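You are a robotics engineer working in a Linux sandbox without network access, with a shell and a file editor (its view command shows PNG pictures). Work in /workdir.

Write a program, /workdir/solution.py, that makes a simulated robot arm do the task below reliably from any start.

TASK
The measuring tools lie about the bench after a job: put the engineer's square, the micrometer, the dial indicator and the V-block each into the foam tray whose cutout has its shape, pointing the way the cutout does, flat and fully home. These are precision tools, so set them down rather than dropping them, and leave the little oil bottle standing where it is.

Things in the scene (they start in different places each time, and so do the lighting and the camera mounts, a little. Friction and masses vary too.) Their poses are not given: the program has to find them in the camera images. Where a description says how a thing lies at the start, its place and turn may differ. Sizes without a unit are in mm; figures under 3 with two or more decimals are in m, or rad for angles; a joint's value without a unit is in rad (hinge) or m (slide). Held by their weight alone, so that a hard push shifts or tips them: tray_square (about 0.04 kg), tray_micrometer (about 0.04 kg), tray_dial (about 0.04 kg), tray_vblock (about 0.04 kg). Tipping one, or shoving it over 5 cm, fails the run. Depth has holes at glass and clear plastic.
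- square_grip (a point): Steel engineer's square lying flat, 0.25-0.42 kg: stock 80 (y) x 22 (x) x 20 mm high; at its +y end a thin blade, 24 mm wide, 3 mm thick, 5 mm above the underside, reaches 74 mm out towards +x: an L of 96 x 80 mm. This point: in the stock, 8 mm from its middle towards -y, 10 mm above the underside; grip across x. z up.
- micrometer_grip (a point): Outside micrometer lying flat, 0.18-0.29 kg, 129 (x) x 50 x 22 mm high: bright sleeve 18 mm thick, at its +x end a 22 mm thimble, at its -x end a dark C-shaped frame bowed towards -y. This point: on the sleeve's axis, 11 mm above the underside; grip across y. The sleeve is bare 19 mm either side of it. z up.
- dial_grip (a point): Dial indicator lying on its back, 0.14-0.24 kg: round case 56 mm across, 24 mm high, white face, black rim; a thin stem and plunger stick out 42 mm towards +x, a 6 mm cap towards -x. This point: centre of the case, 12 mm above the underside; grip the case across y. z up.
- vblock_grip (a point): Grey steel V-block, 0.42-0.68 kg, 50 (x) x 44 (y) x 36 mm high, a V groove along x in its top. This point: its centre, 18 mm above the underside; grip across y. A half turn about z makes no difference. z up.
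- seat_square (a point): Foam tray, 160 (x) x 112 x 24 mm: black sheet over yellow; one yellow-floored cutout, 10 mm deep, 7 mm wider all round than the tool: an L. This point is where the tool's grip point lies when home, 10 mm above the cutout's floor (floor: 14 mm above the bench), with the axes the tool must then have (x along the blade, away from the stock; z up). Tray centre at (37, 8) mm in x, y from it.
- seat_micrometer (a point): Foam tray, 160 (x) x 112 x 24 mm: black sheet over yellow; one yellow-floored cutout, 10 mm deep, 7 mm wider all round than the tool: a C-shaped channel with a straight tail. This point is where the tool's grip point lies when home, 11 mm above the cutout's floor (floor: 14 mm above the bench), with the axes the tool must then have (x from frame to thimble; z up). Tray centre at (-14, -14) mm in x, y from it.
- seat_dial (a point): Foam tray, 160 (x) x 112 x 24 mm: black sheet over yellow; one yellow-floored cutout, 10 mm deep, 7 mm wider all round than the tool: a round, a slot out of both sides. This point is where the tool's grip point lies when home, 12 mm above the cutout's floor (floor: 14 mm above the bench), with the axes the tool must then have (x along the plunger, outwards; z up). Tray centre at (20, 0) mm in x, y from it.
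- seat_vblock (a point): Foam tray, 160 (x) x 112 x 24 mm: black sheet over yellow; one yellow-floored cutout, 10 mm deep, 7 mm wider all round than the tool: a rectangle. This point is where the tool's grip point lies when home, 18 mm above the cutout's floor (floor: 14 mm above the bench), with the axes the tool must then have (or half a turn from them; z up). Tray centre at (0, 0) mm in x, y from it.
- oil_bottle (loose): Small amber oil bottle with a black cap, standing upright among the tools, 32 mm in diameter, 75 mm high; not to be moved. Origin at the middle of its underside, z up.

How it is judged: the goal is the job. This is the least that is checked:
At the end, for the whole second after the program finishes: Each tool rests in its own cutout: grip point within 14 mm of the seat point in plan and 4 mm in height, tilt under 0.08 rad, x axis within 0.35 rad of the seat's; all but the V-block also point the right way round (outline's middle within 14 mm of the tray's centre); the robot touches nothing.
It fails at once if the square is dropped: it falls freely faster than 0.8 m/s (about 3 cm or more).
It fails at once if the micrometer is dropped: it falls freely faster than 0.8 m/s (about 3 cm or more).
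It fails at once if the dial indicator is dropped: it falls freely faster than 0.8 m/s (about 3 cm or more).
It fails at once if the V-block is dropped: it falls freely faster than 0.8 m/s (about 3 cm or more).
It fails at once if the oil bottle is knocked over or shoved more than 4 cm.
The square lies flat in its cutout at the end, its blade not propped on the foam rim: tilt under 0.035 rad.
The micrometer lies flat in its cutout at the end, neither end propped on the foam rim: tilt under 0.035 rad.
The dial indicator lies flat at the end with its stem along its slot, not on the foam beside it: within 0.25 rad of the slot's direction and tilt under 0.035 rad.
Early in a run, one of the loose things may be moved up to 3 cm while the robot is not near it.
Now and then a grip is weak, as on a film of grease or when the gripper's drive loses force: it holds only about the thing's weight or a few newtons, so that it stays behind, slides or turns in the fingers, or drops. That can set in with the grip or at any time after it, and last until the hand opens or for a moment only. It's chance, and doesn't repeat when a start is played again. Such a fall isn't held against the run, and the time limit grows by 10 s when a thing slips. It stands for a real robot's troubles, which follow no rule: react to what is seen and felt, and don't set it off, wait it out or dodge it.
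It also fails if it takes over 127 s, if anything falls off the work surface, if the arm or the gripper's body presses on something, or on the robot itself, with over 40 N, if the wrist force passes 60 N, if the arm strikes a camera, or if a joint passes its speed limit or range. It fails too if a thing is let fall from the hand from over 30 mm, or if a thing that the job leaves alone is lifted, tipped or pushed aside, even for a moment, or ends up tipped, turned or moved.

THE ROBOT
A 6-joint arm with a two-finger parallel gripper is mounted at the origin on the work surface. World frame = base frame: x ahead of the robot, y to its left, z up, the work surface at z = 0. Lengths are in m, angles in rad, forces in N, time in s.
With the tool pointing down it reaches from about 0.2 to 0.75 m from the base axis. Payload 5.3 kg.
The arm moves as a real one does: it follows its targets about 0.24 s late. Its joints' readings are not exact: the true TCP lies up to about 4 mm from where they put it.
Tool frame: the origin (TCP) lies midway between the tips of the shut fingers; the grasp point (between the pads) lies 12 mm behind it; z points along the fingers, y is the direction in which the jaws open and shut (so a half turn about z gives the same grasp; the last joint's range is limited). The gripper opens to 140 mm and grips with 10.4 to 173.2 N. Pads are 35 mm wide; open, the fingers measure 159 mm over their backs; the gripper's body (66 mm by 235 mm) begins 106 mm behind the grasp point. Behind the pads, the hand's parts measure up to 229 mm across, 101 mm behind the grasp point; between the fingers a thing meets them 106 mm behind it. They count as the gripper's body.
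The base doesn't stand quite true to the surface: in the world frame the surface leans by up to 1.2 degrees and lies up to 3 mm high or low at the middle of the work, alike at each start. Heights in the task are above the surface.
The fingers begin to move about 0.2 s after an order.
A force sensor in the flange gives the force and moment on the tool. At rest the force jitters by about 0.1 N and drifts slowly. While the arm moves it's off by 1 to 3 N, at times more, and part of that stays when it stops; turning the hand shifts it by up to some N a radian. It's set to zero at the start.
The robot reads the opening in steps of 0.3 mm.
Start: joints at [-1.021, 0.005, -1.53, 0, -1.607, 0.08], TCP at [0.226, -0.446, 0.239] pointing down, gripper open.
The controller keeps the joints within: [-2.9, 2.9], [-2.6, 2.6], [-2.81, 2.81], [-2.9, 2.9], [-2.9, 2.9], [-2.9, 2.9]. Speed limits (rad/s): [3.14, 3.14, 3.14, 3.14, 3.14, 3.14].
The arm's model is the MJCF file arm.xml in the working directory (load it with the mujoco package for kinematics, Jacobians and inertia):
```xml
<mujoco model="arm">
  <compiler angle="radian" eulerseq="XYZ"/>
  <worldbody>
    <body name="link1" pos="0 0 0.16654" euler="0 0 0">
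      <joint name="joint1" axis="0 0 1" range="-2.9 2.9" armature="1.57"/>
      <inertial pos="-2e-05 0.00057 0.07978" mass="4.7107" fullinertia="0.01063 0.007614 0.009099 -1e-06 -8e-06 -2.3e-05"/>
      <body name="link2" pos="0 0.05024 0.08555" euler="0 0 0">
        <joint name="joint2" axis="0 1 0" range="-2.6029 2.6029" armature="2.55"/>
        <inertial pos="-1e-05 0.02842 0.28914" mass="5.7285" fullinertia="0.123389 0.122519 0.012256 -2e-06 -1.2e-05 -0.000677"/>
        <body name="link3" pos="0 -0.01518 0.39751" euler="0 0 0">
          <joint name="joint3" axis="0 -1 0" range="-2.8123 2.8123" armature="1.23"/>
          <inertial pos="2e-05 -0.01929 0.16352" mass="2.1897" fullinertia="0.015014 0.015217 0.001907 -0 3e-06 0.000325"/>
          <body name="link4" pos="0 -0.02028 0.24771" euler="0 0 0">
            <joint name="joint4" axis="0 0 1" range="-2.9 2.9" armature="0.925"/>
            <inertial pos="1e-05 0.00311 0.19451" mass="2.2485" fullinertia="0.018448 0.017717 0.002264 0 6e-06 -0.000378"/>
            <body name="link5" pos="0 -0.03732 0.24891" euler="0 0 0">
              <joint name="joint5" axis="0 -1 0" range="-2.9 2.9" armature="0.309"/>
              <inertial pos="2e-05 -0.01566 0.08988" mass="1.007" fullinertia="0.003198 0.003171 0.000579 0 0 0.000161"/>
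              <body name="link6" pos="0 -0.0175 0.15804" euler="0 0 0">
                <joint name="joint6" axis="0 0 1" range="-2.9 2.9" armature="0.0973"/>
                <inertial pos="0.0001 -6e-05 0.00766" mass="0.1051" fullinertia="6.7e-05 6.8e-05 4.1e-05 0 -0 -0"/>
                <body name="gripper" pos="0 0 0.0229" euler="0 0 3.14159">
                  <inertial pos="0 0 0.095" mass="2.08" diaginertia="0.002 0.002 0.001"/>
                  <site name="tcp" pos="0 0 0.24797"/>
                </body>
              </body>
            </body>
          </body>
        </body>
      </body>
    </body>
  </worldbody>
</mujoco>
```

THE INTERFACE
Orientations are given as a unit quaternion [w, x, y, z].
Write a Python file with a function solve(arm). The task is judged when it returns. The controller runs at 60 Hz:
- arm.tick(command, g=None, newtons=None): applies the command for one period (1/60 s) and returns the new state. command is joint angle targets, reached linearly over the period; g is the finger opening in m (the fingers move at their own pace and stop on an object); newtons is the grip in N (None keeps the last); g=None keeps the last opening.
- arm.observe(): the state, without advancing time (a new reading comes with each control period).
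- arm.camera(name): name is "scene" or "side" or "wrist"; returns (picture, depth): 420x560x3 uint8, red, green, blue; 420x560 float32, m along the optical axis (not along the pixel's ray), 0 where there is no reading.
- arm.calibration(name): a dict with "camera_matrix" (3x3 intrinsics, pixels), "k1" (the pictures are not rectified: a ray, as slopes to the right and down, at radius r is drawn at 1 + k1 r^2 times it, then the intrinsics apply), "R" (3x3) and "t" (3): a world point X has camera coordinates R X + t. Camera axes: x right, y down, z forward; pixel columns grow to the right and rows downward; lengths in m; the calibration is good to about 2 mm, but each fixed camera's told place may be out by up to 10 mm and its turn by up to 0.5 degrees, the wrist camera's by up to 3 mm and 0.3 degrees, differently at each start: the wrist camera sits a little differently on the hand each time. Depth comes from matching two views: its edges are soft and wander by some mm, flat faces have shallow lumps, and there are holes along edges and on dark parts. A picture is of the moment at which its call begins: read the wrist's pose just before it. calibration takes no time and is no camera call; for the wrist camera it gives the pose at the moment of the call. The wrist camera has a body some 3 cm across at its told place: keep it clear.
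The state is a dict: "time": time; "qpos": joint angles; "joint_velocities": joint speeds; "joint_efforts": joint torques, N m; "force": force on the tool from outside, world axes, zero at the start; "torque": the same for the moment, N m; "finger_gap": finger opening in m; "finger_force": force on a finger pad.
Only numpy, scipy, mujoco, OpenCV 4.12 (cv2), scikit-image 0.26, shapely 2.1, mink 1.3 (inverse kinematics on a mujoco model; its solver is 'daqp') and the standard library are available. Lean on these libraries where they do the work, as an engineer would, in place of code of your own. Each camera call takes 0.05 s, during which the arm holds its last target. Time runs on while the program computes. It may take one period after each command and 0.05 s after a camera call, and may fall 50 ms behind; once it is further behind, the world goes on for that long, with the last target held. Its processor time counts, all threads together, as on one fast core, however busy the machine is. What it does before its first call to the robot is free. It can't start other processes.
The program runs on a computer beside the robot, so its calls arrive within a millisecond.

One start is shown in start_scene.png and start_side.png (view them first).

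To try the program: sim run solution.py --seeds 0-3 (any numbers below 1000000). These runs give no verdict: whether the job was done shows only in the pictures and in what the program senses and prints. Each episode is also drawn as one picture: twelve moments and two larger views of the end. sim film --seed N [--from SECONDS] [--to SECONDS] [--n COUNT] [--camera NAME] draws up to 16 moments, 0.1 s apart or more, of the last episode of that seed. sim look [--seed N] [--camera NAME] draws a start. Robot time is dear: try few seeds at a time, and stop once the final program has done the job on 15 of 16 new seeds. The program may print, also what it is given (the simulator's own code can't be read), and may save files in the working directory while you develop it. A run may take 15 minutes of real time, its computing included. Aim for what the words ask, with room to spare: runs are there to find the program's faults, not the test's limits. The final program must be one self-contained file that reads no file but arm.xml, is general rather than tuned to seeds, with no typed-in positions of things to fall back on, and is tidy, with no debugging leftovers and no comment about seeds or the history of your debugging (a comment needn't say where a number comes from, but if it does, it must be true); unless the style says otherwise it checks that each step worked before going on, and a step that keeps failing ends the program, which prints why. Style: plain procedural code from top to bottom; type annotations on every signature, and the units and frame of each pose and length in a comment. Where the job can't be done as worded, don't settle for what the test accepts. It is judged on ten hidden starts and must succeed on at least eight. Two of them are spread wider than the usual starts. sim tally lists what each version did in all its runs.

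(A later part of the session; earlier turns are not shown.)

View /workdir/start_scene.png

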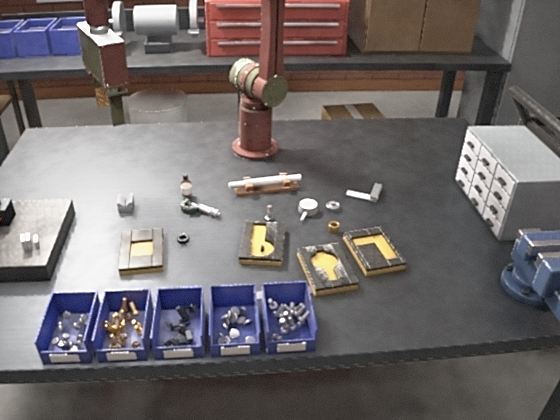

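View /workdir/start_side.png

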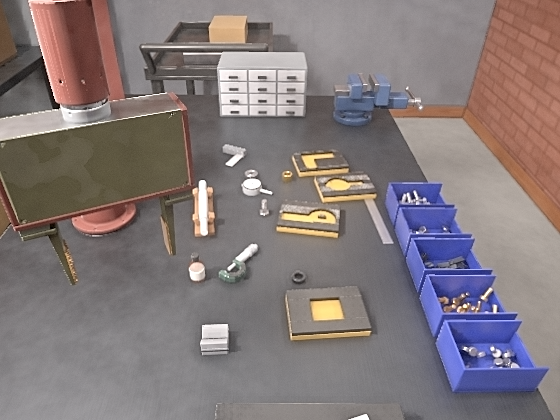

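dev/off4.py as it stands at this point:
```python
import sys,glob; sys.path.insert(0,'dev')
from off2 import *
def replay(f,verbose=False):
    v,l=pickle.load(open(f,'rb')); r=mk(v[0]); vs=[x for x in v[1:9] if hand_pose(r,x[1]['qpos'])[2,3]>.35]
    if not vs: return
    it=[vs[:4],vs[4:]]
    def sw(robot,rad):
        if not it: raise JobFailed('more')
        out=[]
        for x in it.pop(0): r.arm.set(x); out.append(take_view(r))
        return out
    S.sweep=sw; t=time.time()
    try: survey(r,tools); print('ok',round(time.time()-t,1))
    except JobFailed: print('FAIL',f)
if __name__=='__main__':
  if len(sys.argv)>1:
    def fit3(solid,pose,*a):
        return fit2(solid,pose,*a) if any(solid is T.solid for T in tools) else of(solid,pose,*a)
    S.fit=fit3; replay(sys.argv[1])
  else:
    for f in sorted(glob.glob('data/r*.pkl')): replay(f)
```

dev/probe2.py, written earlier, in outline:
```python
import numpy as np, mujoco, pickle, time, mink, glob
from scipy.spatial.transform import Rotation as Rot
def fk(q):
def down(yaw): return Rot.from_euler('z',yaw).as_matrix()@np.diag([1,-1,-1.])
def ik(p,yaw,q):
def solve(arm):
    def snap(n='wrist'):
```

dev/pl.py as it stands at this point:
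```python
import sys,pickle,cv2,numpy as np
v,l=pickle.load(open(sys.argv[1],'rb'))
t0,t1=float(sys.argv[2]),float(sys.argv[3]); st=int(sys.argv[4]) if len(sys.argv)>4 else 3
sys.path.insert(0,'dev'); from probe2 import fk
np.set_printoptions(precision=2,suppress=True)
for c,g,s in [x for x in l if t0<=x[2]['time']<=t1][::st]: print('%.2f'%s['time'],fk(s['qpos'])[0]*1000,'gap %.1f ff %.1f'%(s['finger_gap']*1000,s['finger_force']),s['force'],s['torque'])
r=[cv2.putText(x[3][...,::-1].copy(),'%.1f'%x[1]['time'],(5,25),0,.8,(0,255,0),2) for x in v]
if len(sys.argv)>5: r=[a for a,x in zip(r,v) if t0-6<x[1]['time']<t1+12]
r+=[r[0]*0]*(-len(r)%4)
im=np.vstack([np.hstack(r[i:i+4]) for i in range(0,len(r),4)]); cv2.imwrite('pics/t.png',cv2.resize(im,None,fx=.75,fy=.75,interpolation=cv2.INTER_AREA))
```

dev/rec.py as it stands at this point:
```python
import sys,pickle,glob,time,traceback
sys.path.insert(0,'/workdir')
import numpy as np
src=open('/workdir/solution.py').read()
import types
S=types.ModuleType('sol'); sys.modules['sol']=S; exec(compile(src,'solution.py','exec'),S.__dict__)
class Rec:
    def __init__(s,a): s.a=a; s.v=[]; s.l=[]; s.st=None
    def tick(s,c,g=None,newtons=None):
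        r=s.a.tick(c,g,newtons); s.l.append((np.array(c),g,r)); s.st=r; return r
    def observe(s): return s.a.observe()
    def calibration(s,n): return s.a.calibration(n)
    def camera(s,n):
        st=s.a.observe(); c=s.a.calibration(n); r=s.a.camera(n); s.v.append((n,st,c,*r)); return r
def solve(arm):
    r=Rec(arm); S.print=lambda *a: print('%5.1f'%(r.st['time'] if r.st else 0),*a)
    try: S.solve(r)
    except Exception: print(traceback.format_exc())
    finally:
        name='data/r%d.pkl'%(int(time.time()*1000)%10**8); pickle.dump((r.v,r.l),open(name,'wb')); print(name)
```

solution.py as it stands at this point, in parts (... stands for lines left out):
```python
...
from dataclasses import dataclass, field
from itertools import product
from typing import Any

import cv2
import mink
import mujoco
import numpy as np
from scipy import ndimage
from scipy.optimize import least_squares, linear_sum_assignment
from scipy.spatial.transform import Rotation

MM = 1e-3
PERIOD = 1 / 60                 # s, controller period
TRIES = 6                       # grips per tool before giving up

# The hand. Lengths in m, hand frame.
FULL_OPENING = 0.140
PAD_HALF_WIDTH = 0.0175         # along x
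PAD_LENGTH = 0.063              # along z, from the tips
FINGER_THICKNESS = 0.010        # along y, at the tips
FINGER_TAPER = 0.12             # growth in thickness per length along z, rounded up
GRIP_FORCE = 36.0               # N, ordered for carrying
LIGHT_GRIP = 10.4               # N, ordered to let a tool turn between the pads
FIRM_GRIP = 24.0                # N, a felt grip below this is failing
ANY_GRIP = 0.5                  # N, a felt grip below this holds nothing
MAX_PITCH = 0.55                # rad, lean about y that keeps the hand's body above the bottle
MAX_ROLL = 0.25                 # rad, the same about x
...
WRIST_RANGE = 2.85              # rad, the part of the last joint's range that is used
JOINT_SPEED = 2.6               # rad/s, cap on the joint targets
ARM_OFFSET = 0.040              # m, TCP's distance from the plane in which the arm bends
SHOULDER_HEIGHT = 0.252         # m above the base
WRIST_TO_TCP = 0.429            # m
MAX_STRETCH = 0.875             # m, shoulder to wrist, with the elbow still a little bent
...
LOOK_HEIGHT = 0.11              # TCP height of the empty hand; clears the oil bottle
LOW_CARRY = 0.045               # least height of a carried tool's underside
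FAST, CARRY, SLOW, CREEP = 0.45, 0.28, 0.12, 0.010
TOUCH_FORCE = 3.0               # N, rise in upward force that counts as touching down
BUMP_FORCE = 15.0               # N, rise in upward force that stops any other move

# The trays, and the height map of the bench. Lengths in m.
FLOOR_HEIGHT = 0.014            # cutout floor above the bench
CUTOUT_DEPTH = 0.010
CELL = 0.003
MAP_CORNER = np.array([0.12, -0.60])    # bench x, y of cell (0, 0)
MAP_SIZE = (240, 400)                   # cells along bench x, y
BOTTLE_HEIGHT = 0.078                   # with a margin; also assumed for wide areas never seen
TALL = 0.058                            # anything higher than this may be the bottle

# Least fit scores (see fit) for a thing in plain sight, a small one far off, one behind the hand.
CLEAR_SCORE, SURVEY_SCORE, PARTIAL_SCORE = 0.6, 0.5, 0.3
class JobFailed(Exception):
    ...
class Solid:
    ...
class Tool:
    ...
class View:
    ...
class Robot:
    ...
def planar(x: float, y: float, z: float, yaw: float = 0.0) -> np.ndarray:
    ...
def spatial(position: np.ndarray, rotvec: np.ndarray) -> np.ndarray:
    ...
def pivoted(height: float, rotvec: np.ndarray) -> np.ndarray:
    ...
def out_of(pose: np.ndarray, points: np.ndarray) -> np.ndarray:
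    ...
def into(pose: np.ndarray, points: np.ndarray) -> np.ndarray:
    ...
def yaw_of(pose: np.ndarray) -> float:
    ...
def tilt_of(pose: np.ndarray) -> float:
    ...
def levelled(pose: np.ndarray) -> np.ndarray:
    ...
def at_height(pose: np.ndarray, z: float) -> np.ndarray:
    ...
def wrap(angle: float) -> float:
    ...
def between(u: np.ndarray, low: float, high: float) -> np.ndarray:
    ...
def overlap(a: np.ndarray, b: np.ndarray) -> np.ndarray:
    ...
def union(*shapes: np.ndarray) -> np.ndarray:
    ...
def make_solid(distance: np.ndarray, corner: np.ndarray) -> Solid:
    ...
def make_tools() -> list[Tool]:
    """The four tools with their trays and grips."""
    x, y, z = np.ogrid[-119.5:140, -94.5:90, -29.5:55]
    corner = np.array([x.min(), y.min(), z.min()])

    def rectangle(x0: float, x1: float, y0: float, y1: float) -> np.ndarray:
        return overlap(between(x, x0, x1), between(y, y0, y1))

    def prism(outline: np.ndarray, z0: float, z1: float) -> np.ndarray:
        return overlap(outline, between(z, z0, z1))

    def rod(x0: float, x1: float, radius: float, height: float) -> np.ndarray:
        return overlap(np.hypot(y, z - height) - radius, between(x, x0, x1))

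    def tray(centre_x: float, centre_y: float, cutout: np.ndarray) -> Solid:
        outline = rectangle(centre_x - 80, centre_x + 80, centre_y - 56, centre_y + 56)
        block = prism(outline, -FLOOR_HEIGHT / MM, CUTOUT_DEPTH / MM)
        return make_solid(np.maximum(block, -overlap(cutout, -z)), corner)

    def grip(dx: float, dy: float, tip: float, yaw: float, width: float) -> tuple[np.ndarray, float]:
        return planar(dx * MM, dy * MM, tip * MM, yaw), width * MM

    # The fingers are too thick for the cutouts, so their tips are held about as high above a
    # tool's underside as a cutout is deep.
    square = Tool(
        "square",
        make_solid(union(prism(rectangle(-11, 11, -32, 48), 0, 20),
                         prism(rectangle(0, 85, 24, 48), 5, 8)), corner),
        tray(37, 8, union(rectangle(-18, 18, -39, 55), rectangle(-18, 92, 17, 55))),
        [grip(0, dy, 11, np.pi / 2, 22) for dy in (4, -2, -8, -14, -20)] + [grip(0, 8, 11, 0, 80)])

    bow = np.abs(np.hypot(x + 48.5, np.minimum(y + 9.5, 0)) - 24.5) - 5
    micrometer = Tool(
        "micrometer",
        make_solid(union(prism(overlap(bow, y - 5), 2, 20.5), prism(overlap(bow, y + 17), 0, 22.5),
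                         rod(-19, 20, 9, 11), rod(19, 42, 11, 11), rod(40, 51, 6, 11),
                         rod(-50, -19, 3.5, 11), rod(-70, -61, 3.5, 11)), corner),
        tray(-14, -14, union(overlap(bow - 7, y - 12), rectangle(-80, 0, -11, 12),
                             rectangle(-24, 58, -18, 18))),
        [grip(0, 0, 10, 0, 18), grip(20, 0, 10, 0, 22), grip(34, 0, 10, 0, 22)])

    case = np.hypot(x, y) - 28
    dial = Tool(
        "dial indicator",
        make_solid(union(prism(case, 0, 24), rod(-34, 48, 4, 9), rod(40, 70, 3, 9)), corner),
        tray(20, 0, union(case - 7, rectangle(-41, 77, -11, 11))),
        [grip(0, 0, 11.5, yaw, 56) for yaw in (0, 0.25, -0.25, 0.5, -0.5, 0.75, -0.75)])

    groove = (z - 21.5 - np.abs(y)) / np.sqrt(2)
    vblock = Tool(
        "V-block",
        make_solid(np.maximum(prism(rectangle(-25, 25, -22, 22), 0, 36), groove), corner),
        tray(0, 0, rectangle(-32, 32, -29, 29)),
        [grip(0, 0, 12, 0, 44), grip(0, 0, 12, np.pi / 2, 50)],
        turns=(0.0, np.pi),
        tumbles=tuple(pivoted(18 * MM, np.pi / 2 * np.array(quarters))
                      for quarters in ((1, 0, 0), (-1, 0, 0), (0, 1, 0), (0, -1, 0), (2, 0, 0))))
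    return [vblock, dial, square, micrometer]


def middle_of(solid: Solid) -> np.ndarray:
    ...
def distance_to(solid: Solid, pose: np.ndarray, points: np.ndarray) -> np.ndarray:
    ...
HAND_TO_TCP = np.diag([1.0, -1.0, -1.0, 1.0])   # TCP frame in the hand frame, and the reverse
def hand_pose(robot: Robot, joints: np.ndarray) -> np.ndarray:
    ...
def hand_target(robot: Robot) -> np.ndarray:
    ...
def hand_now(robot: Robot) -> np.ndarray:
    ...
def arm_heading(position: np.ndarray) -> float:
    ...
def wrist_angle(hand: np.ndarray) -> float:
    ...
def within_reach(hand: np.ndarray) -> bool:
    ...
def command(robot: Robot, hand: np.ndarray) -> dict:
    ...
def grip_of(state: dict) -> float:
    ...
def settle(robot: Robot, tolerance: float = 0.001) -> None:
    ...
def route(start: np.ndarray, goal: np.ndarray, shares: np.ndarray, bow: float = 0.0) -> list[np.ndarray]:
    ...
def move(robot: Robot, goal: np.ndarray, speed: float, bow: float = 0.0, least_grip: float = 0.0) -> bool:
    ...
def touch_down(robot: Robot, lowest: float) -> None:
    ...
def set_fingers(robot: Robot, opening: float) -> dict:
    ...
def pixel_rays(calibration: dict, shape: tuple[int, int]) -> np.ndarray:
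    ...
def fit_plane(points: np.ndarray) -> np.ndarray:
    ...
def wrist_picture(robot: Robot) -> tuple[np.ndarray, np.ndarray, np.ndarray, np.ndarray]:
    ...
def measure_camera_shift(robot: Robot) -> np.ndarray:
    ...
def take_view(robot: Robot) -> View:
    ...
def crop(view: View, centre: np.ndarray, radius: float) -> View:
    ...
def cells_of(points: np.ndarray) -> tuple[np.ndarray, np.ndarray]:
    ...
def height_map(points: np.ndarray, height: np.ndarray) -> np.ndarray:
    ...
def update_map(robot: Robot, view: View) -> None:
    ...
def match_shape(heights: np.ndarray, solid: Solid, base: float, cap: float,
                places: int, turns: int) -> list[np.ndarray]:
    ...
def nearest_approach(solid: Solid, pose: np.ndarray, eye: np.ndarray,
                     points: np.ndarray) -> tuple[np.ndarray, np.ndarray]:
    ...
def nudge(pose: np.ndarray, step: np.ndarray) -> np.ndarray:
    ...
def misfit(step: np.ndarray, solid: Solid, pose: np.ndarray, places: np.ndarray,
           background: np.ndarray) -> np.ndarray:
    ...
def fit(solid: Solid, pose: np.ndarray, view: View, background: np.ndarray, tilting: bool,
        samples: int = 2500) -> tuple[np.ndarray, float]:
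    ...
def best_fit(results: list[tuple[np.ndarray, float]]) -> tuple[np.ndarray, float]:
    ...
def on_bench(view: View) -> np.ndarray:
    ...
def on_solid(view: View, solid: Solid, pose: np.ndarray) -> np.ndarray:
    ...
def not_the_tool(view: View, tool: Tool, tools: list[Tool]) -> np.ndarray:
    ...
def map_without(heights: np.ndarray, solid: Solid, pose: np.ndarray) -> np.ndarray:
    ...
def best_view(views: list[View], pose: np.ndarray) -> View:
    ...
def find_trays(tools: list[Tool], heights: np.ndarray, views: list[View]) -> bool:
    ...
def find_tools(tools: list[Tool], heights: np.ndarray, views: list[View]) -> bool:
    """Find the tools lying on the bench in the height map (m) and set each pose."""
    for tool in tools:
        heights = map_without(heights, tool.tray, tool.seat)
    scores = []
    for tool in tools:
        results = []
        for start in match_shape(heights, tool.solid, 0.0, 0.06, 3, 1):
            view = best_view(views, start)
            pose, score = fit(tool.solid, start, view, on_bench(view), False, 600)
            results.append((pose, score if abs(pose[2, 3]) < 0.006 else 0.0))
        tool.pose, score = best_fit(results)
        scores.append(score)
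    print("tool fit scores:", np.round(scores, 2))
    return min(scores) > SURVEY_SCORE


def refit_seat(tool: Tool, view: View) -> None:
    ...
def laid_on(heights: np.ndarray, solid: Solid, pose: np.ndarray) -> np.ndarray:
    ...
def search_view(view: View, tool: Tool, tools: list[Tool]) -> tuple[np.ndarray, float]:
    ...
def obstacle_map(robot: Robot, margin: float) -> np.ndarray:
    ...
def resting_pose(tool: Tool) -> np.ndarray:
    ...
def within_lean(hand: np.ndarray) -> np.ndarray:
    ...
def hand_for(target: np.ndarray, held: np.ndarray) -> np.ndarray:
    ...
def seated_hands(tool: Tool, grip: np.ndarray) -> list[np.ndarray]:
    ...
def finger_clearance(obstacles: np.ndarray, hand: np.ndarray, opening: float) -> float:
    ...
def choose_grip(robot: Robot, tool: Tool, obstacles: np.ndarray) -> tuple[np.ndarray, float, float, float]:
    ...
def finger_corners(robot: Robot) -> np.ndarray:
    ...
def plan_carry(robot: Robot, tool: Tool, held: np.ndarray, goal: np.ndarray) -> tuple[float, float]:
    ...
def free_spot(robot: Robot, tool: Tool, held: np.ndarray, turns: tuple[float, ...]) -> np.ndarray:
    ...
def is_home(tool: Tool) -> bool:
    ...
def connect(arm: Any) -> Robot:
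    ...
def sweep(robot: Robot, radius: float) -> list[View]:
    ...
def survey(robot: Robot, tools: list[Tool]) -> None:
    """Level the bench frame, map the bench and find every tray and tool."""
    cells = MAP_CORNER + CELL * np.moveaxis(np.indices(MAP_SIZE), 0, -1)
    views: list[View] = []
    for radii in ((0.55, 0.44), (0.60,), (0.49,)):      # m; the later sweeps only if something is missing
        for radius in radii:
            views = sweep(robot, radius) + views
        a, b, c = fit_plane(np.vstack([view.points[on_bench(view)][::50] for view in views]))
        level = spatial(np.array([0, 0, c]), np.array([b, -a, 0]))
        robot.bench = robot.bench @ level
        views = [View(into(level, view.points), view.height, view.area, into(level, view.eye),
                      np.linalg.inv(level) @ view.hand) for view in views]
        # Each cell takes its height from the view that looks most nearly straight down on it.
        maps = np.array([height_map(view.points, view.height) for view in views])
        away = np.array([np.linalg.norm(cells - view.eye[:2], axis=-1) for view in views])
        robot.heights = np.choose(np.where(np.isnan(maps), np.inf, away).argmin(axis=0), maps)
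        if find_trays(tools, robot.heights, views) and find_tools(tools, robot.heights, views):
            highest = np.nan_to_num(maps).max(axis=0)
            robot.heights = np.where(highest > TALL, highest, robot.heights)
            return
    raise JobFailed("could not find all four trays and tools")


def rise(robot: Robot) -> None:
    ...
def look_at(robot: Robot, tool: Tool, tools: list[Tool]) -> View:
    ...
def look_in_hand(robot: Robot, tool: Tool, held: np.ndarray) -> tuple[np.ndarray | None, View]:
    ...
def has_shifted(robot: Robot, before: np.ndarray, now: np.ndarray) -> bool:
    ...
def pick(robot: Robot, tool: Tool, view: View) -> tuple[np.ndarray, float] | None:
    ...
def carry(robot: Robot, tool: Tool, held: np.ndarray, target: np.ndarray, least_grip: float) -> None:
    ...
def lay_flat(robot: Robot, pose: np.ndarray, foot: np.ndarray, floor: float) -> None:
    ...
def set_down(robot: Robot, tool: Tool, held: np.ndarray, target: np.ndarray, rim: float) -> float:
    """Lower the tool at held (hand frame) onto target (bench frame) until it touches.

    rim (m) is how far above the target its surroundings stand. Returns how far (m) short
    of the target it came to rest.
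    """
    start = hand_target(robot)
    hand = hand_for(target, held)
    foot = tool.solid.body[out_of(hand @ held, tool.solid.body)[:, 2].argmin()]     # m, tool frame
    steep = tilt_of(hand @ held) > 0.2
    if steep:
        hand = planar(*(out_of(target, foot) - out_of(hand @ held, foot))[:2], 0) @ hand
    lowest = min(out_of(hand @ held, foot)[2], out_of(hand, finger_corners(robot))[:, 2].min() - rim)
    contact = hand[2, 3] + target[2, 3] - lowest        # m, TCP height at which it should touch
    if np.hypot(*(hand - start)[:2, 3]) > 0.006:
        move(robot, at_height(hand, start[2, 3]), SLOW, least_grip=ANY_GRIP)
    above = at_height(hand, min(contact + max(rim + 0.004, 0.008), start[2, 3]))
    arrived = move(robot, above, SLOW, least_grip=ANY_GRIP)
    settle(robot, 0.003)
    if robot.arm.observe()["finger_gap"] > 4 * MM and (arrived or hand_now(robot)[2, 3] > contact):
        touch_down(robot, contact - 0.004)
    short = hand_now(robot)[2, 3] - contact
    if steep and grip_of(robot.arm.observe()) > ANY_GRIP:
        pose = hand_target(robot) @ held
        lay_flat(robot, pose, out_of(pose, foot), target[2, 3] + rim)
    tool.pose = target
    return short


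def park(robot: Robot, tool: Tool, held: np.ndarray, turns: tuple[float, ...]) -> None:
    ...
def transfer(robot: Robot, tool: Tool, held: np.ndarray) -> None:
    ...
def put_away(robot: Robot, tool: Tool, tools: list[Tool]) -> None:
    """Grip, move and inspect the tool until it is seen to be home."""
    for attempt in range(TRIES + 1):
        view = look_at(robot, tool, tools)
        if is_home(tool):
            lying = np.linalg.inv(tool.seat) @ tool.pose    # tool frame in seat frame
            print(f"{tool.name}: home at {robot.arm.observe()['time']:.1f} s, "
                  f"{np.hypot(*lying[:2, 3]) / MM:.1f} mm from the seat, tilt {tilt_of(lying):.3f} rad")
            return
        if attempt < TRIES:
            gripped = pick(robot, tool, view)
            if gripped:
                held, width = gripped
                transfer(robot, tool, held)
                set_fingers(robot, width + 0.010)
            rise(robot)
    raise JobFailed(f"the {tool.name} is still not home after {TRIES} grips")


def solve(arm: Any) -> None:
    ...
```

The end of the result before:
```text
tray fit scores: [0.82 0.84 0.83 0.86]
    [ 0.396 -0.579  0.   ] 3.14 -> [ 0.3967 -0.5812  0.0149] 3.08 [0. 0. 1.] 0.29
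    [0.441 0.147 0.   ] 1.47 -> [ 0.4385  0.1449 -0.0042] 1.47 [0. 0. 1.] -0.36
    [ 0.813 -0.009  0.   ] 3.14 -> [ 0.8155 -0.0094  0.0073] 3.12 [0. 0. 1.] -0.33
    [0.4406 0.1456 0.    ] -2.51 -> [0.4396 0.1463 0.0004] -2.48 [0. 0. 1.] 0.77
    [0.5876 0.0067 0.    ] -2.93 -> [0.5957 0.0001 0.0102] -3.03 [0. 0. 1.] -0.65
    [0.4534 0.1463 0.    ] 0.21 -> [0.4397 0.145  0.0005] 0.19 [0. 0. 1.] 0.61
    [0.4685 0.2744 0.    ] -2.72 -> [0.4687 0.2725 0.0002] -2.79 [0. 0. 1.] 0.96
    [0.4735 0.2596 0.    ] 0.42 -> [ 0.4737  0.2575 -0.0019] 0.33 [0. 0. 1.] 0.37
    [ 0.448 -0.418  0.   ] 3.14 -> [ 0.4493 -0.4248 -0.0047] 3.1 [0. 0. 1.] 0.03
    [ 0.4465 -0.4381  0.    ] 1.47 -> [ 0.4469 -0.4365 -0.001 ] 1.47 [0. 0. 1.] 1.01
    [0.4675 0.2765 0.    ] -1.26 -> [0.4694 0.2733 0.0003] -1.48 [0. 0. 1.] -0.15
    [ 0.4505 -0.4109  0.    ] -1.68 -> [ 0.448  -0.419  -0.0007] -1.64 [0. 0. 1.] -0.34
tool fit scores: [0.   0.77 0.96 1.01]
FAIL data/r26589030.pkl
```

```bash
cd /workdir; cat > dev/off5.py <<'E'
import sys; sys.path.insert(0,'dev')
from off4 import *
om=S.match_shape
def ms(h,solid,*a):
    if solid is tools[0].solid:
        im=cv2.applyColorMap(np.clip(np.nan_to_num(h)/.06*255,0,255).astype('u1'),cv2.COLORMAP_TURBO); im[np.isnan(h)]=255; cv2.imwrite('pics/t.png',cv2.resize(im,None,fx=4,fy=4,interpolation=0))
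        for p in om(h,solid,0,.06,10,1): print(p[:3,3],yaw_of(p))
    return om(h,solid,*a)
S.match_shape=ms; replay(sys.argv[1])
E
python dev/off5.py data/r26589030.pkl
```

View /workdir/pics/t.png

```text
tray fit scores: [0.82 0.84 0.83 0.86]
[ 0.396 -0.579  0.   ] 3.141592653589793
[0.441 0.147 0.   ] 1.4660765716752369
[ 0.813 -0.009  0.   ] 3.141592653589793
[0.585 0.009 0.   ] -2.5132741228718345
[0.813 0.054 0.   ] 3.141592653589793
[ 0.543 -0.582  0.   ] 3.141592653589793
[ 0.495 -0.579  0.   ] 3.141592653589793
[ 0.432 -0.582  0.   ] 3.141592653589793
[ 0.465 -0.582  0.   ] 3.141592653589793
[ 0.81  -0.063  0.   ] 0.20943951023931953
tool fit scores: [0.   0.77 0.96 1.01]
FAIL data/r26589030.pkl
```

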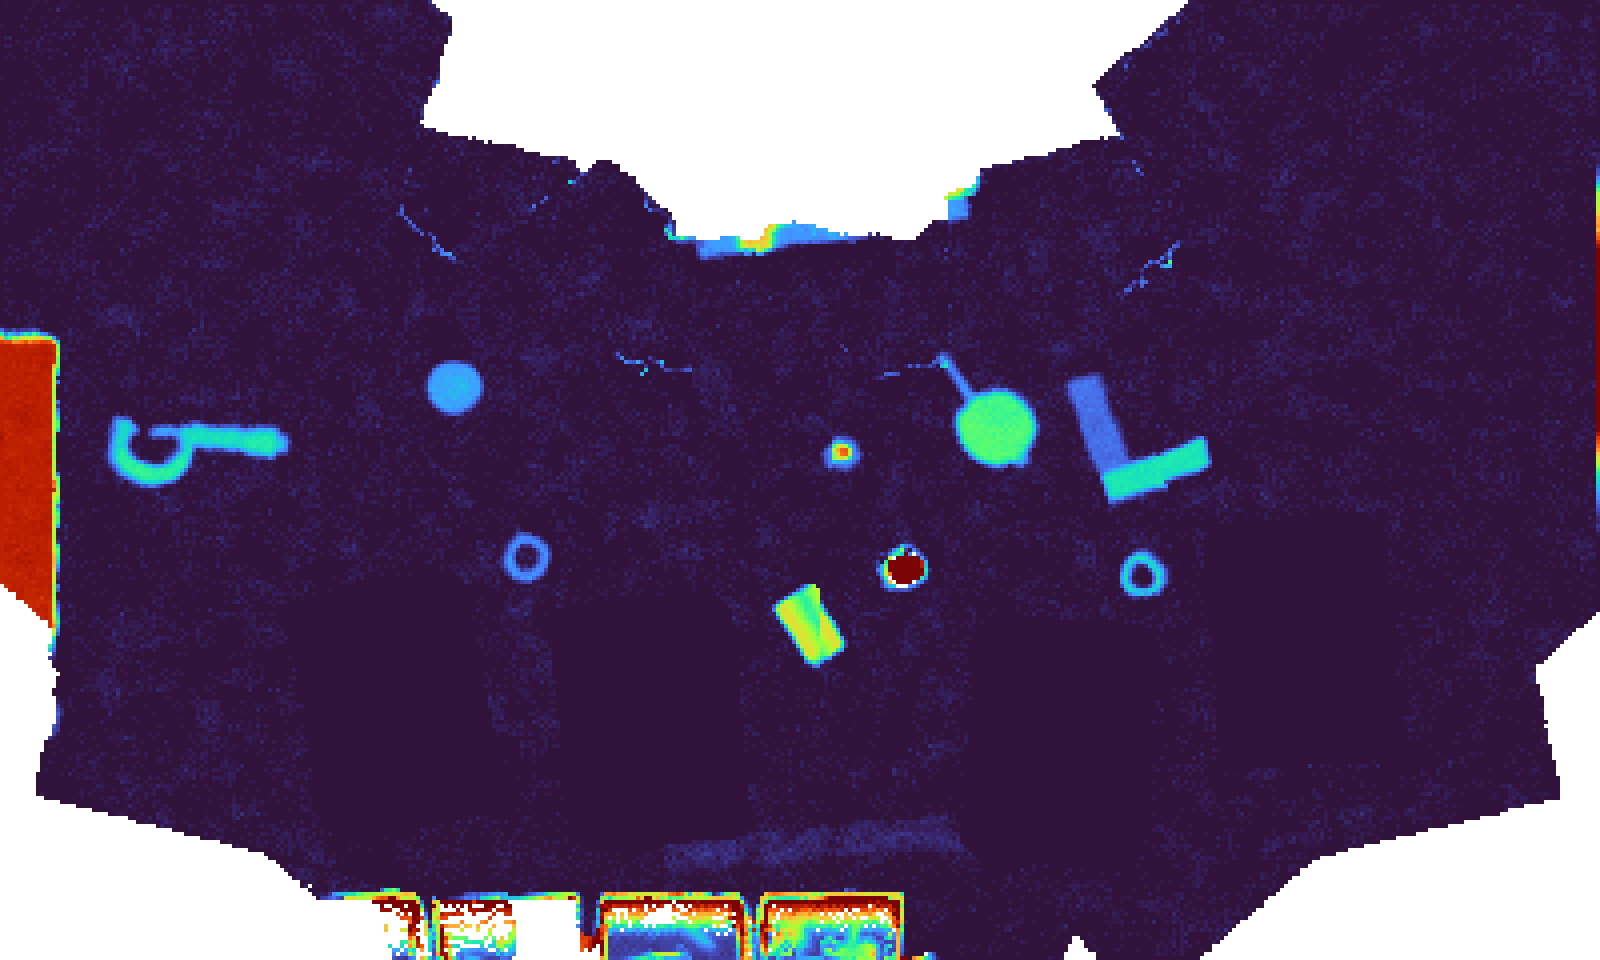

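```bash
cd /workdir; python - <<'E'
exec(open('dev/ed.py').read())
rep("""    views: list[View] = []
    for radii in ((0.55, 0.44), (0.60,), (0.49,)):      # m; the later sweeps only if something is missing
        for radius in radii:
            views = sweep(robot, radius) + views
""","""    # Each try starts afresh, since a thing may have been moved between two pictures.
    for far, near in ((0.55, 0.44), (0.60, 0.41), (0.52, 0.47)):    # m
        views = sweep(robot, far) + sweep(robot, near)
""")
rep("""    scores = []
    for tool in tools:
        results = []
        for start in match_shape(heights, tool.solid, 0.0, 0.06, 3, 1):""","""    heights = np.where(clear_border(heights > 0.003), heights, 0)   # furniture runs off the map
    scores = []
    for tool in tools:
        results = []
        for start in match_shape(heights, tool.solid, 0.0, 0.06, 5, 1):""")
rep("from scipy.spatial.transform import Rotation\n","from scipy.spatial.transform import Rotation\nfrom skimage.segmentation import clear_border\n")
save()
E
python dev/off4.py | grep -v tray; sim run dev/rec.py --seeds 306 | tee /tmp/o; f=$(grep -o "data/r.*pkl" /tmp/o); python - $f <<'E'
import pickle,numpy as np,sys
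v,l=pickle.load(open(sys.argv[1],'rb'))
f=np.array([s['force'][2] for _,_,s in l]); t=np.array([s['time'] for _,_,s in l]); k=f.argmax(); print(t[k],f[k])
import os; os.system(f'python dev/pl.py {sys.argv[1]} {t[k]-.6} {t[k]+.5} 3')
E
```

```text
tool fit scores: [0.9  0.79 0.94 1.06]
ok 4.4
tool fit scores: [1.   0.91 0.92 1.  ]
ok 3.9
tool fit scores: [0.97 0.76 0.99 1.03]
ok 4.5
tool fit scores: [1.13 0.72 0.95 1.  ]
ok 3.9
tool fit scores: [1.05 0.9  0.98 0.98]
ok 4.1
tool fit scores: [1.   0.79 0.98 0.74]
ok 4.1
tool fit scores: [0.96 0.8  0.95 1.04]
ok 4.1
tool fit scores: [1.11 0.85 0.63 1.03]
ok 4.1
tool fit scores: [1.09 0.82 1.   0.96]
ok 3.9
tool fit scores: [0.97 0.68 0.96 0.72]
ok 4.0
tool fit scores: [1.1  0.81 0.88 1.1 ]
ok 4.4
tool fit scores: [1.   0.79 0.98 0.74]
ok 4.3
tool fit scores: [1.1  0.81 0.88 1.1 ]
ok 4.4
tool fit scores: [0.97 0.68 0.96 0.72]
ok 4.1
tool fit scores: [1.   0.79 0.98 0.74]
ok 4.2
tool fit scores: [1.11 0.85 0.63 1.03]
ok 4.1
tool fit scores: [1.09 0.82 1.   0.96]
ok 4.1
tool fit scores: [1.09 0.82 1.   0.96]
ok 3.9
tool fit scores: [1.1  0.81 0.88 1.1 ]
ok 4.5
tool fit scores: [1.1  0.81 0.88 1.1 ]
ok 4.4
tool fit scores: [1.13 0.73 0.91 0.94]
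ok 4.3
tool fit scores: [1.   0.77 0.96 1.01]
ok 4.5
seed 306: stopped at 92.67 s: the program stopped with an error, or used up its computing time (92.67 s, 18.91 s of it while the program computed)
  peaks (forces smoothed over 0.04 s; joint_speed as a share of its limit): {'wrist_N': 6.69, 'joint_speed': 0.77}
  printed:
    Traceback (most recent call last):
      File "/workdir/dev/rec.py", line 20, in solve
        name='data/r%d.pkl'%(int(time.time()*1000)%10**8); pickle.dump((r.v,r.l),open(name,'wb')); print(name)
                                                           ~~~~~~~~~~~^^^^^^^^^^^^^^^^^^^^^^^^^^^
    OSError: [Errno 27] File too large
      9.3 tray fit scores: [0.83 0.79 0.86 0.81]
      9.3 tool fit scores: [1.17 0.76 0.89 1.02]
     26.8 dial indicator: home at 27.6 s, 1.2 mm from the seat, tilt 0.005 rad
     41.2 square: home at 42.1 s, 0.9 mm from the seat, tilt 0.005 rad
     55.4 micrometer: not where it was expected, searching
     65.6 micrometer: not where it was expected, searching
     74.9 micrometer: not where it was expected, searching
     85.8 micrometer: not where it was expected, searching
     92.7 stopped: cannot find the micrometer lying the right way up
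seed 306 drawn, picture: /workdir/pics/film_59_306.png
1 run
Traceback (most recent call last):
  File "<stdin>", line 2, in <module>
FileNotFoundError: [Errno 2] No such file or directory: 'data/r%d.pkl'
```

```bash
cd /workdir; sim film --seed 306 --from 49 --to 56.5 --n 16 --camera wrist; sim tally | tail -3; rm data/r2[3-4]*.pkl.bak 2>/dev/null; ls -t data | head -2
```

View /workdir/pics/part_3_306.png

```text
picture: /workdir/pics/part_3_306.png
version 14, solution.py: 16 runs, on seeds 200-215; peak wrist force 40 N, highest fall 16 mm, largest shift of a thing to be left alone 0 mm
version 15, solution.py: 8 runs, on seeds 300-307; peak wrist force 24 N, highest fall 0 mm, largest shift of a thing to be left alone 0 mm
The program as it stands hasn't run.
r26861279.pkl
r26589030.pkl
```

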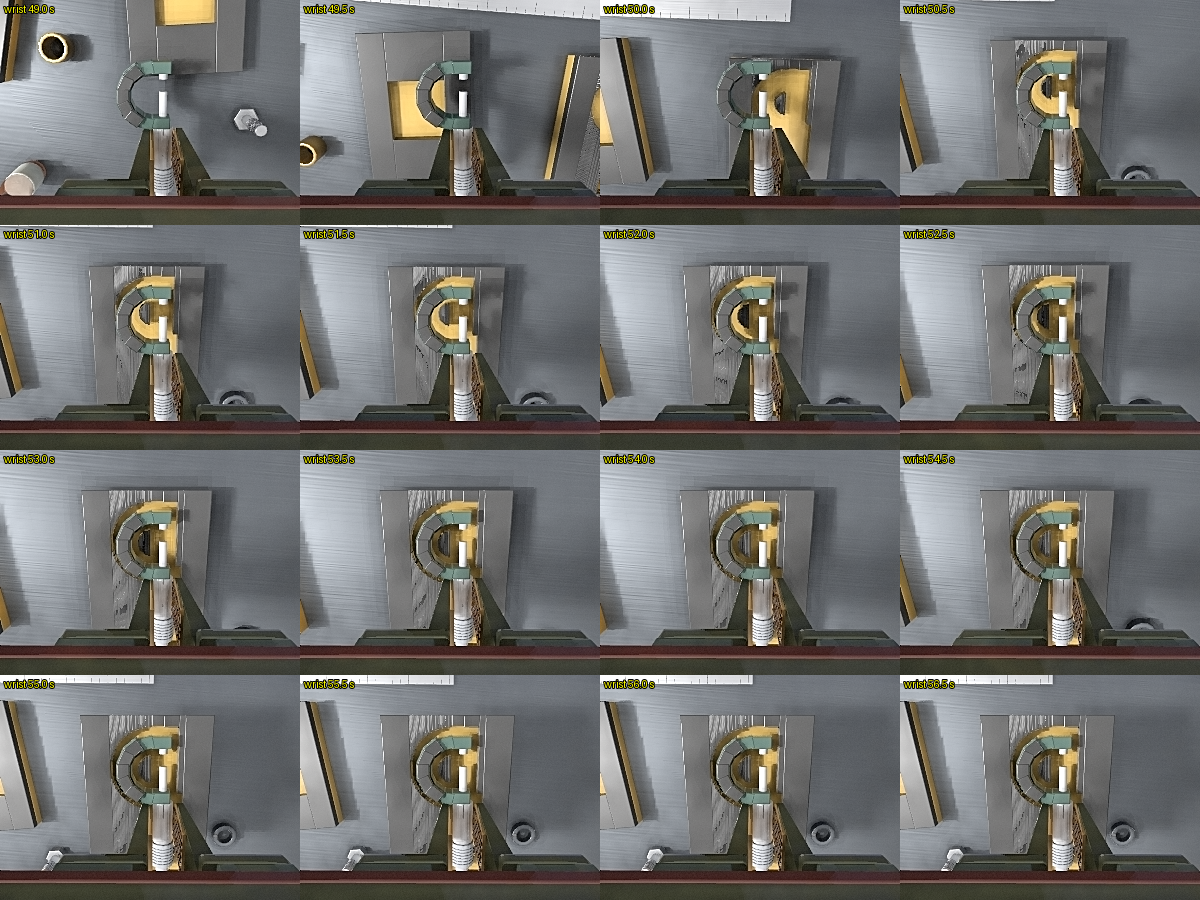

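```bash
cd /workdir; rm data/r26861279.pkl; python - <<'E'
exec(open('dev/ed.py').read())
rep("[grip(0, 0, 10, 0, 18), grip(20, 0, 10, 0, 22), grip(34, 0, 10, 0, 22)])","[grip(0, 0, 10.5, 0, 18), grip(20, 0, 10.5, 0, 22), grip(34, 0, 10.5, 0, 22)])")
rep("""    tool.pose = target
    return short

""",'''    # Finger tips left just inside a cutout would jam against its walls as they open.
    sunk = target[2, 3] + rim + RIM_CLEARANCE - out_of(hand_target(robot), finger_corners(robot))[:, 2].min()
    if sunk > 0:
        move(robot, planar(0, 0, sunk) @ hand_target(robot), SLOW)
        settle(robot, 0.0005)
    tool.pose = target
    return short


def release(robot: Robot, opening: float) -> None:
    """Open the fingers to opening (m), lifting the hand a little if they are caught on something."""
    for _ in range(3):
        if set_fingers(robot, opening)["finger_gap"] > opening - 3 * MM:
            return
        print("the fingers are caught, lifting them a little")
        set_fingers(robot, 0.0)
        move(robot, planar(0, 0, 2 * MM) @ hand_target(robot), SLOW)
        settle(robot, 0.0005)
    raise JobFailed("the fingers will not open")

''')
rep("set_fingers(robot, width + 0.010)","release(robot, width + 0.010)")
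rep("CELL = 0.003\n","RIM_CLEARANCE = 0.0012          # finger tips above the foam when they open\nCELL = 0.003\n")
save()
r=open('dev/rec.py').read().replace("s.v.append((n,st,c,*r)); ","")
open('dev/rel.py','w').write(r+'''
orl=S.release
def release(robot,opening):
    n=len(robot.arm.l); z=S.hand_now(robot)[2,3]; f0=robot.arm.observe()['force'][2]; orl(robot,opening); L=robot.arm.l[n:]
    S.print('release z %.1f f0 %.1f fmax %.1f ffend %.1f gap %.1f/%.1f'%(z*1000,f0,max(x[2]['force'][2] for x in L),L[-1][2]['finger_force'],L[-1][2]['finger_gap']*1000,opening*1000))
S.release=release
''')
open('dev/rel2.py','w').write(open('dev/rel.py').read()+'''
S.RIM_CLEARANCE=-0.01
omt=S.make_tools
def mt():
    t=omt(); t[3].grips=[(S.planar(0,0,.0085),.018)]; return t
S.make_tools=mt
''')
E
sim run dev/rel.py --seeds 306,304 | grep -v "fit sc"; sim run dev/rel2.py --seeds 306 | grep -v "fit sc"
```

```text
seed 306: ran (75.18 s, 11.43 s of it while the program computed)
  peaks (forces smoothed over 0.04 s; joint_speed as a share of its limit): {'wrist_N': 26.81, 'joint_speed': 0.77}
  printed:
     25.8 release z 24.4 f0 4.4 fmax 6.7 ffend 0.0 gap 65.8/66.0
     27.1 dial indicator: home at 27.9 s, 0.6 mm from the seat, tilt 0.005 rad
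     40.1 release z 24.1 f0 2.8 fmax 3.1 ffend 0.0 gap 31.8/32.0
     41.5 square: home at 42.3 s, 0.9 mm from the seat, tilt 0.006 rad
     55.7 release z 22.4 f0 5.2 fmax 31.1 ffend 11.5 gap 27.7/28.0
     57.1 micrometer: home at 57.9 s, 1.0 mm from the seat, tilt 0.013 rad
     71.7 release z 24.2 f0 -0.3 fmax 1.7 ffend 0.0 gap 53.7/54.0
     73.1 V-block: home at 73.8 s, 1.0 mm from the seat, tilt 0.009 rad
     73.1 all four tools are home
    data/r26994150.pkl
seed 304: ran (77.44 s, 11.72 s of it while the program computed)
  peaks (forces smoothed over 0.04 s; joint_speed as a share of its limit): {'wrist_N': 6.24, 'joint_speed': 0.8}
  printed:
     29.6 release z 23.0 f0 3.6 fmax 3.9 ffend 0.0 gap 28.0/28.0
     31.0 micrometer: home at 31.8 s, 1.1 mm from the seat, tilt 0.017 rad
     45.3 release z 24.2 f0 3.9 fmax 5.2 ffend 0.0 gap 31.8/32.0
     46.7 square: home at 47.5 s, 0.2 mm from the seat, tilt 0.004 rad
     59.1 release z 24.6 f0 -0.5 fmax 4.9 ffend 0.0 gap 53.7/54.0
     60.4 V-block: home at 61.1 s, 0.3 mm from the seat, tilt 0.006 rad
     74.0 release z 25.1 f0 4.7 fmax 6.7 ffend 0.0 gap 65.8/66.0
     75.3 dial indicator: home at 76.1 s, 0.2 mm from the seat, tilt 0.014 rad
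     75.3 all four tools are home
    data/r26997025.pkl
seed 304 drawn, picture: /workdir/pics/film_61_304.png
seed 306 drawn, picture: /workdir/pics/film_61_306.png
2 run
seed 306: ran (74.55 s, 10.75 s of it while the program computed)
  peaks (forces smoothed over 0.04 s; joint_speed as a share of its limit): {'wrist_N': 7.67, 'joint_speed': 0.77}
  printed:
     25.4 release z 24.4 f0 5.3 fmax 7.6 ffend 0.0 gap 65.8/66.0
     26.7 dial indicator: home at 27.4 s, 0.9 mm from the seat, tilt 0.007 rad
     39.5 release z 24.1 f0 2.5 fmax 3.0 ffend 0.0 gap 31.8/32.0
     40.9 square: home at 41.8 s, 1.1 mm from the seat, tilt 0.006 rad
     53.8 the fingers are caught, lifting them a little
     55.9 release z 22.5 f0 2.7 fmax 0.8 ffend 0.0 gap 28.0/28.0
     57.3 micrometer: home at 58.0 s, 0.7 mm from the seat, tilt 0.014 rad
     71.1 release z 24.4 f0 -1.3 fmax 2.7 ffend 0.0 gap 53.7/54.0
     72.4 V-block: home at 73.2 s, 0.8 mm from the seat, tilt 0.008 rad
     72.4 all four tools are home
    data/r27082886.pkl
seed 306 drawn, picture: /workdir/pics/film_62_306.png
1 run
```

```bash
cd /workdir; python - <<'E'
import pickle,numpy as np,sys
sys.path.insert(0,'dev'); from probe2 import fk
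np.set_printoptions(precision=2,suppress=True)
for f,t in (('r26994150',55.7),('r26997025',29.6)):
  v,l=pickle.load(open(f'data/{f}.pkl','rb'))
  for c,g,s in [x for x in l if t-1.7<x[2]['time']<t+.1][::4]: print('%.2f'%s['time'],fk(c)[0]*1000,fk(s['qpos'])[0]*1000,'gap %.1f ff %.1f'%(s['finger_gap']*1000,s['finger_force']),s['force'],s['torque'])
  print()
E
```

```text
54.02 [ 616.35 -123.71   19.11] [ 616.58 -123.87   18.65] gap 17.2 ff 36.6 [-3.53 -0.85  5.29] [0.05 0.37 0.07]
54.08 [ 616.35 -123.72   19.31] [ 616.58 -123.87   18.66] gap 17.2 ff 36.6 [-3.68 -0.97  5.24] [0.05 0.37 0.08]
54.15 [ 616.35 -123.72   19.47] [ 616.57 -123.87   18.65] gap 17.2 ff 36.6 [-3.79 -0.69  5.31] [0.05 0.37 0.08]
54.22 [ 616.35 -123.72   19.51] [ 616.57 -123.87   18.65] gap 17.2 ff 36.6 [-3.62 -0.82  5.28] [0.05 0.37 0.07]
54.28 [ 616.35 -123.72   19.51] [ 616.58 -123.87   18.65] gap 17.2 ff 36.6 [-3.59 -1.02  5.31] [0.05 0.36 0.08]
54.35 [ 616.35 -123.72   19.51] [ 616.57 -123.87   18.65] gap 17.2 ff 36.6 [-3.65 -0.65  5.31] [0.06 0.37 0.08]
54.42 [ 616.35 -123.72   19.51] [ 616.58 -123.87   18.65] gap 17.2 ff 36.6 [-3.68 -0.69  5.09] [0.05 0.37 0.07]
54.48 [ 616.35 -123.72   19.51] [ 616.58 -123.87   18.66] gap 17.2 ff 36.6 [-3.63 -0.68  5.1 ] [0.06 0.37 0.07]
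54.55 [ 616.35 -123.72   19.51] [ 616.58 -123.87   18.65] gap 17.2 ff 36.6 [-3.81 -0.9   5.18] [0.05 0.37 0.07]
54.62 [ 616.35 -123.72   19.51] [ 616.57 -123.87   18.65] gap 17.2 ff 36.6 [-3.82 -0.83  5.32] [0.05 0.37 0.07]
54.68 [ 616.35 -123.72   19.51] [ 616.57 -123.87   18.65] gap 17.2 ff 36.6 [-3.76 -0.85  5.37] [0.05 0.37 0.07]
54.75 [ 616.35 -123.72   19.51] [ 616.58 -123.88   18.65] gap 17.2 ff 36.6 [-3.72 -0.62  5.4 ] [0.06 0.38 0.07]
54.82 [ 616.35 -123.72   19.51] [ 616.58 -123.87   18.65] gap 17.2 ff 36.6 [-3.67 -0.62  5.19] [0.05 0.38 0.07]
54.88 [ 616.35 -123.72   19.51] [ 616.58 -123.87   18.65] gap 17.2 ff 36.6 [-3.86 -0.64  5.21] [0.06 0.37 0.07]
54.95 [ 616.35 -123.72   19.51] [ 616.57 -123.88   18.65] gap 17.2 ff 36.6 [-3.58 -0.83  5.27] [0.05 0.37 0.07]
55.02 [ 616.35 -123.72   19.51] [ 616.57 -123.87   18.65] gap 17.2 ff 36.6 [-3.83 -0.78  5.1 ] [0.05 0.37 0.07]
55.08 [ 616.35 -123.72   19.51] [ 616.57 -123.87   18.65] gap 17.2 ff 36.6 [-3.6  -0.68  5.1 ] [0.05 0.37 0.07]
55.15 [ 616.35 -123.72   19.51] [ 616.58 -123.87   18.65] gap 17.2 ff 36.6 [-3.69 -0.65  5.19] [0.05 0.37 0.07]
55.22 [ 616.35 -123.72   19.51] [ 616.58 -123.87   18.65] gap 17.2 ff 36.6 [-3.62 -0.83  5.15] [0.05 0.37 0.07]
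55.28 [ 616.35 -123.72   19.51] [ 616.57 -123.87   18.64] gap 17.2 ff 36.6 [-3.67 -0.64  5.44] [0.06 0.37 0.07]
55.35 [ 616.35 -123.72   19.51] [ 616.57 -123.87   18.64] gap 17.2 ff 36.6 [-3.79 -0.54  5.26] [0.05 0.37 0.07]
55.42 [ 616.35 -123.72   19.51] [ 616.58 -123.88   18.65] gap 17.2 ff 36.6 [-3.8  -0.87  5.32] [0.05 0.36 0.07]
55.48 [ 616.35 -123.72   19.51] [ 616.82 -124.05   18.94] gap 24.2 ff 11.8 [-1.45 -2.28 24.33] [ 0.04 -0.13  0.07]
55.55 [ 616.35 -123.72   19.51] [ 616.9  -123.94   18.99] gap 26.7 ff 13.7 [-1.56 -5.59 27.27] [-1.07 -0.15  0.12]
55.62 [ 616.35 -123.72   19.51] [ 616.86 -124.29   18.98] gap 27.7 ff 11.4 [ 0.54 -5.55 22.47] [-0.97 -0.75  0.02]
55.68 [ 616.35 -123.72   19.52] [ 616.85 -124.31   18.98] gap 27.7 ff 11.5 [-0.13 -5.71 22.85] [-1.07 -0.54  0.02]
55.75 [ 616.37 -123.75   21.37] [ 616.85 -124.31   18.99] gap 27.7 ff 11.5 [-0.11 -5.71 22.74] [-1.07 -0.51  0.02]

27.91 [585.26 359.99  28.14] [585.2  360.52  27.63] gap 16.9 ff 36.0 [ 1.73 -1.05  5.17] [-0.22  0.3  -0.01]
27.98 [585.27 359.98  28.48] [585.2  360.52  27.63] gap 16.9 ff 36.0 [ 1.79 -1.08  5.16] [-0.23  0.3  -0.  ]
28.04 [585.27 359.98  28.77] [585.19 360.51  27.62] gap 16.9 ff 36.0 [ 1.77 -1.    4.97] [-0.22  0.3  -0.  ]
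28.11 [585.27 359.97  28.83] [585.2  360.51  27.64] gap 16.9 ff 36.0 [ 1.85 -1.17  5.1 ] [-0.22  0.3  -0.  ]
28.18 [585.27 359.97  28.83] [585.19 360.52  27.63] gap 16.9 ff 36.0 [ 1.75 -1.21  5.19] [-0.22  0.3  -0.01]
28.24 [585.27 359.97  28.83] [585.19 360.52  27.63] gap 16.9 ff 36.0 [ 1.71 -1.03  4.93] [-0.21  0.3   0.  ]
28.31 [585.27 359.97  28.83] [585.2  360.52  27.64] gap 16.9 ff 36.0 [ 1.86 -1.08  5.06] [-0.23  0.3  -0.  ]
28.38 [585.27 359.97  28.83] [585.2  360.52  27.64] gap 16.9 ff 36.0 [ 1.89 -1.    5.17] [-0.22  0.3  -0.01]
28.44 [585.27 359.97  28.83] [585.2  360.52  27.63] gap 16.9 ff 36.0 [ 1.93 -1.05  5.23] [-0.22  0.31 -0.01]
28.51 [585.27 359.97  28.83] [585.2  360.51  27.63] gap 16.9 ff 36.0 [ 1.93 -0.98  5.15] [-0.22  0.3  -0.01]
28.57 [585.27 359.97  28.83] [585.19 360.52  27.64] gap 16.9 ff 36.0 [ 1.74 -0.98  4.91] [-0.22  0.29 -0.01]
28.64 [585.27 359.97  28.83] [585.2  360.51  27.63] gap 16.9 ff 36.0 [ 1.93 -1.01  5.12] [-0.23  0.3  -0.01]
28.71 [585.27 359.97  28.83] [585.19 360.52  27.62] gap 16.9 ff 36.0 [ 1.79 -1.17  5.13] [-0.21  0.3  -0.01]
28.77 [585.27 359.97  28.83] [585.2  360.52  27.63] gap 16.9 ff 36.0 [ 1.57 -1.04  5.09] [-0.22  0.3  -0.01]
28.84 [585.27 359.97  28.83] [585.19 360.51  27.62] gap 16.9 ff 36.0 [ 1.91 -1.12  5.05] [-0.23  0.3  -0.01]
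28.91 [585.27 359.97  28.83] [585.19 360.51  27.63] gap 16.9 ff 36.0 [ 1.67 -0.98  4.89] [-0.22  0.3  -0.01]
28.98 [585.27 359.97  28.83] [585.17 360.49  27.64] gap 16.9 ff 36.0 [4.28 0.56 4.06] [ 0.18 -0.33 -0.03]
29.04 [585.27 359.97  28.83] [585.06 360.42  27.64] gap 16.9 ff 36.0 [4.42 0.29 3.91] [ 0.22 -0.36 -0.04]
29.11 [585.27 359.97  28.83] [584.84 360.28  27.64] gap 16.9 ff 36.0 [4.2  0.76 3.64] [ 0.22 -0.37 -0.03]
29.18 [585.27 359.97  28.83] [584.68 360.17  27.64] gap 16.9 ff 36.0 [4.32 0.64 3.87] [ 0.22 -0.38 -0.04]
29.24 [585.27 359.97  28.83] [584.56 360.09  27.64] gap 16.9 ff 36.0 [4.33 0.64 3.55] [ 0.22 -0.38 -0.03]
29.31 [585.27 359.97  28.83] [584.47 360.02  27.64] gap 16.9 ff 36.0 [4.14 0.65 3.55] [ 0.22 -0.39 -0.03]
29.38 [585.27 359.97  28.83] [584.12 359.8   27.61] gap 24.2 ff 0.0 [3.31 0.1  0.85] [-0.01 -0.08 -0.02]
29.44 [585.27 359.97  28.83] [584.07 359.76  27.6 ] gap 27.0 ff 0.0 [3.35 0.08 0.68] [ 0.   -0.1  -0.02]
29.51 [585.27 359.97  28.83] [584.06 359.77  27.6 ] gap 27.7 ff 0.0 [3.37 0.07 0.48] [-0.01 -0.1  -0.02]
29.57 [585.27 359.97  28.85] [584.06 359.76  27.59] gap 28.0 ff 0.0 [3.31 0.06 0.33] [-0.01 -0.08 -0.02]
29.64 [585.29 359.95  30.68] [584.05 359.76  27.58] gap 28.0 ff 0.0 [3.37 0.23 0.17] [-0.02 -0.08 -0.02]
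```

```bash
cd /workdir; python - <<'E'
exec(open('dev/ed.py').read())
rep("[grip(0, 0, 10.5, 0, 18), grip(20, 0, 10.5, 0, 22), grip(34, 0, 10.5, 0, 22)])","[grip(0, 0, 11.4, 0, 18), grip(20, 0, 11.4, 0, 22), grip(34, 0, 11.4, 0, 22)])")
rep("[grip(0, dy, 11, np.pi / 2, 22) for dy in (4, -2, -8, -14, -20)] + [grip(0, 8, 11, 0, 80)])","[grip(0, dy, 11.4, np.pi / 2, 22) for dy in (4, -2, -8, -14, -20)] + [grip(0, 8, 11.4, 0, 80)])")
section("    # Finger tips left just inside","    tool.pose = target\n    return short","")
rep("RIM_CLEARANCE = 0.0012          # finger tips above the foam when they open\n","")
rep("""    # The fingers are too thick for the cutouts, so their tips are held about as high above a
    # tool's underside as a cutout is deep.""","""    # The fingers have no room to open inside a cutout, so their tips are held a little higher
    # above a tool's underside than a cutout is deep.""")
rep("""        move(robot, planar(0, 0, 2 * MM) @ hand_target(robot), SLOW)
        settle(robot, 0.0005)""","""        move(robot, planar(0, 0, 2.5 * MM) @ hand_target(robot), SLOW)
        settle(robot)""")
save()
E
sim run dev/rel.py --seeds 306,1 | grep -v "fit sc"
```

```text
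seed 306: ran (82.91 s, 12.06 s of it while the program computed)
  peaks (forces smoothed over 0.04 s; joint_speed as a share of its limit): {'wrist_N': 7.63, 'joint_speed': 0.77}
  printed:
     18.2 dial indicator: the grip gave way before the tool left the bench
     18.7 release z 10.9 f0 -0.8 fmax 0.2 ffend 0.0 gap 65.8/66.0
     23.3 dial indicator: the grip gave way before the tool left the bench
     23.8 release z 10.9 f0 0.0 fmax 0.5 ffend 0.0 gap 65.8/66.0
     35.5 release z 24.4 f0 4.6 fmax 7.0 ffend 0.0 gap 65.8/66.0
     36.8 dial indicator: home at 37.5 s, 0.6 mm from the seat, tilt 0.004 rad
     49.8 release z 24.5 f0 1.6 fmax 2.9 ffend 0.0 gap 31.8/32.0
     51.2 square: home at 52.0 s, 0.8 mm from the seat, tilt 0.007 rad
     64.1 release z 23.2 f0 4.4 fmax 6.1 ffend 0.0 gap 28.0/28.0
     65.5 micrometer: home at 66.3 s, 0.6 mm from the seat, tilt 0.015 rad
     79.5 release z 24.3 f0 -0.5 fmax 1.6 ffend 0.0 gap 53.7/54.0
     80.8 V-block: home at 81.5 s, 0.6 mm from the seat, tilt 0.008 rad
     80.8 all four tools are home
    data/r27203657.pkl
seed 1: ran (73.3 s, 11.0 s of it while the program computed)
  peaks (forces smoothed over 0.04 s; joint_speed as a share of its limit): {'wrist_N': 6.61, 'joint_speed': 0.8}
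  printed:
     25.4 release z 24.4 f0 4.3 fmax 5.9 ffend 0.0 gap 28.0/28.0
     26.8 micrometer: home at 27.6 s, 0.6 mm from the seat, tilt 0.008 rad
     39.6 release z 24.7 f0 2.0 fmax 2.3 ffend 0.0 gap 53.7/54.0
     40.9 V-block: home at 41.8 s, 0.7 mm from the seat, tilt 0.001 rad
     54.2 release z 25.7 f0 4.1 fmax 5.9 ffend 0.0 gap 65.8/66.0
     55.5 dial indicator: home at 56.2 s, 0.3 mm from the seat, tilt 0.006 rad
     69.8 release z 25.0 f0 4.6 fmax 7.0 ffend 0.0 gap 31.8/32.0
     71.2 square: home at 71.9 s, 0.4 mm from the seat, tilt 0.001 rad
     71.2 all four tools are home
    data/r27196113.pkl
seed 1 drawn, picture: /workdir/pics/film_64_1.png
seed 306 drawn, picture: /workdir/pics/film_64_306.png
2 run
```

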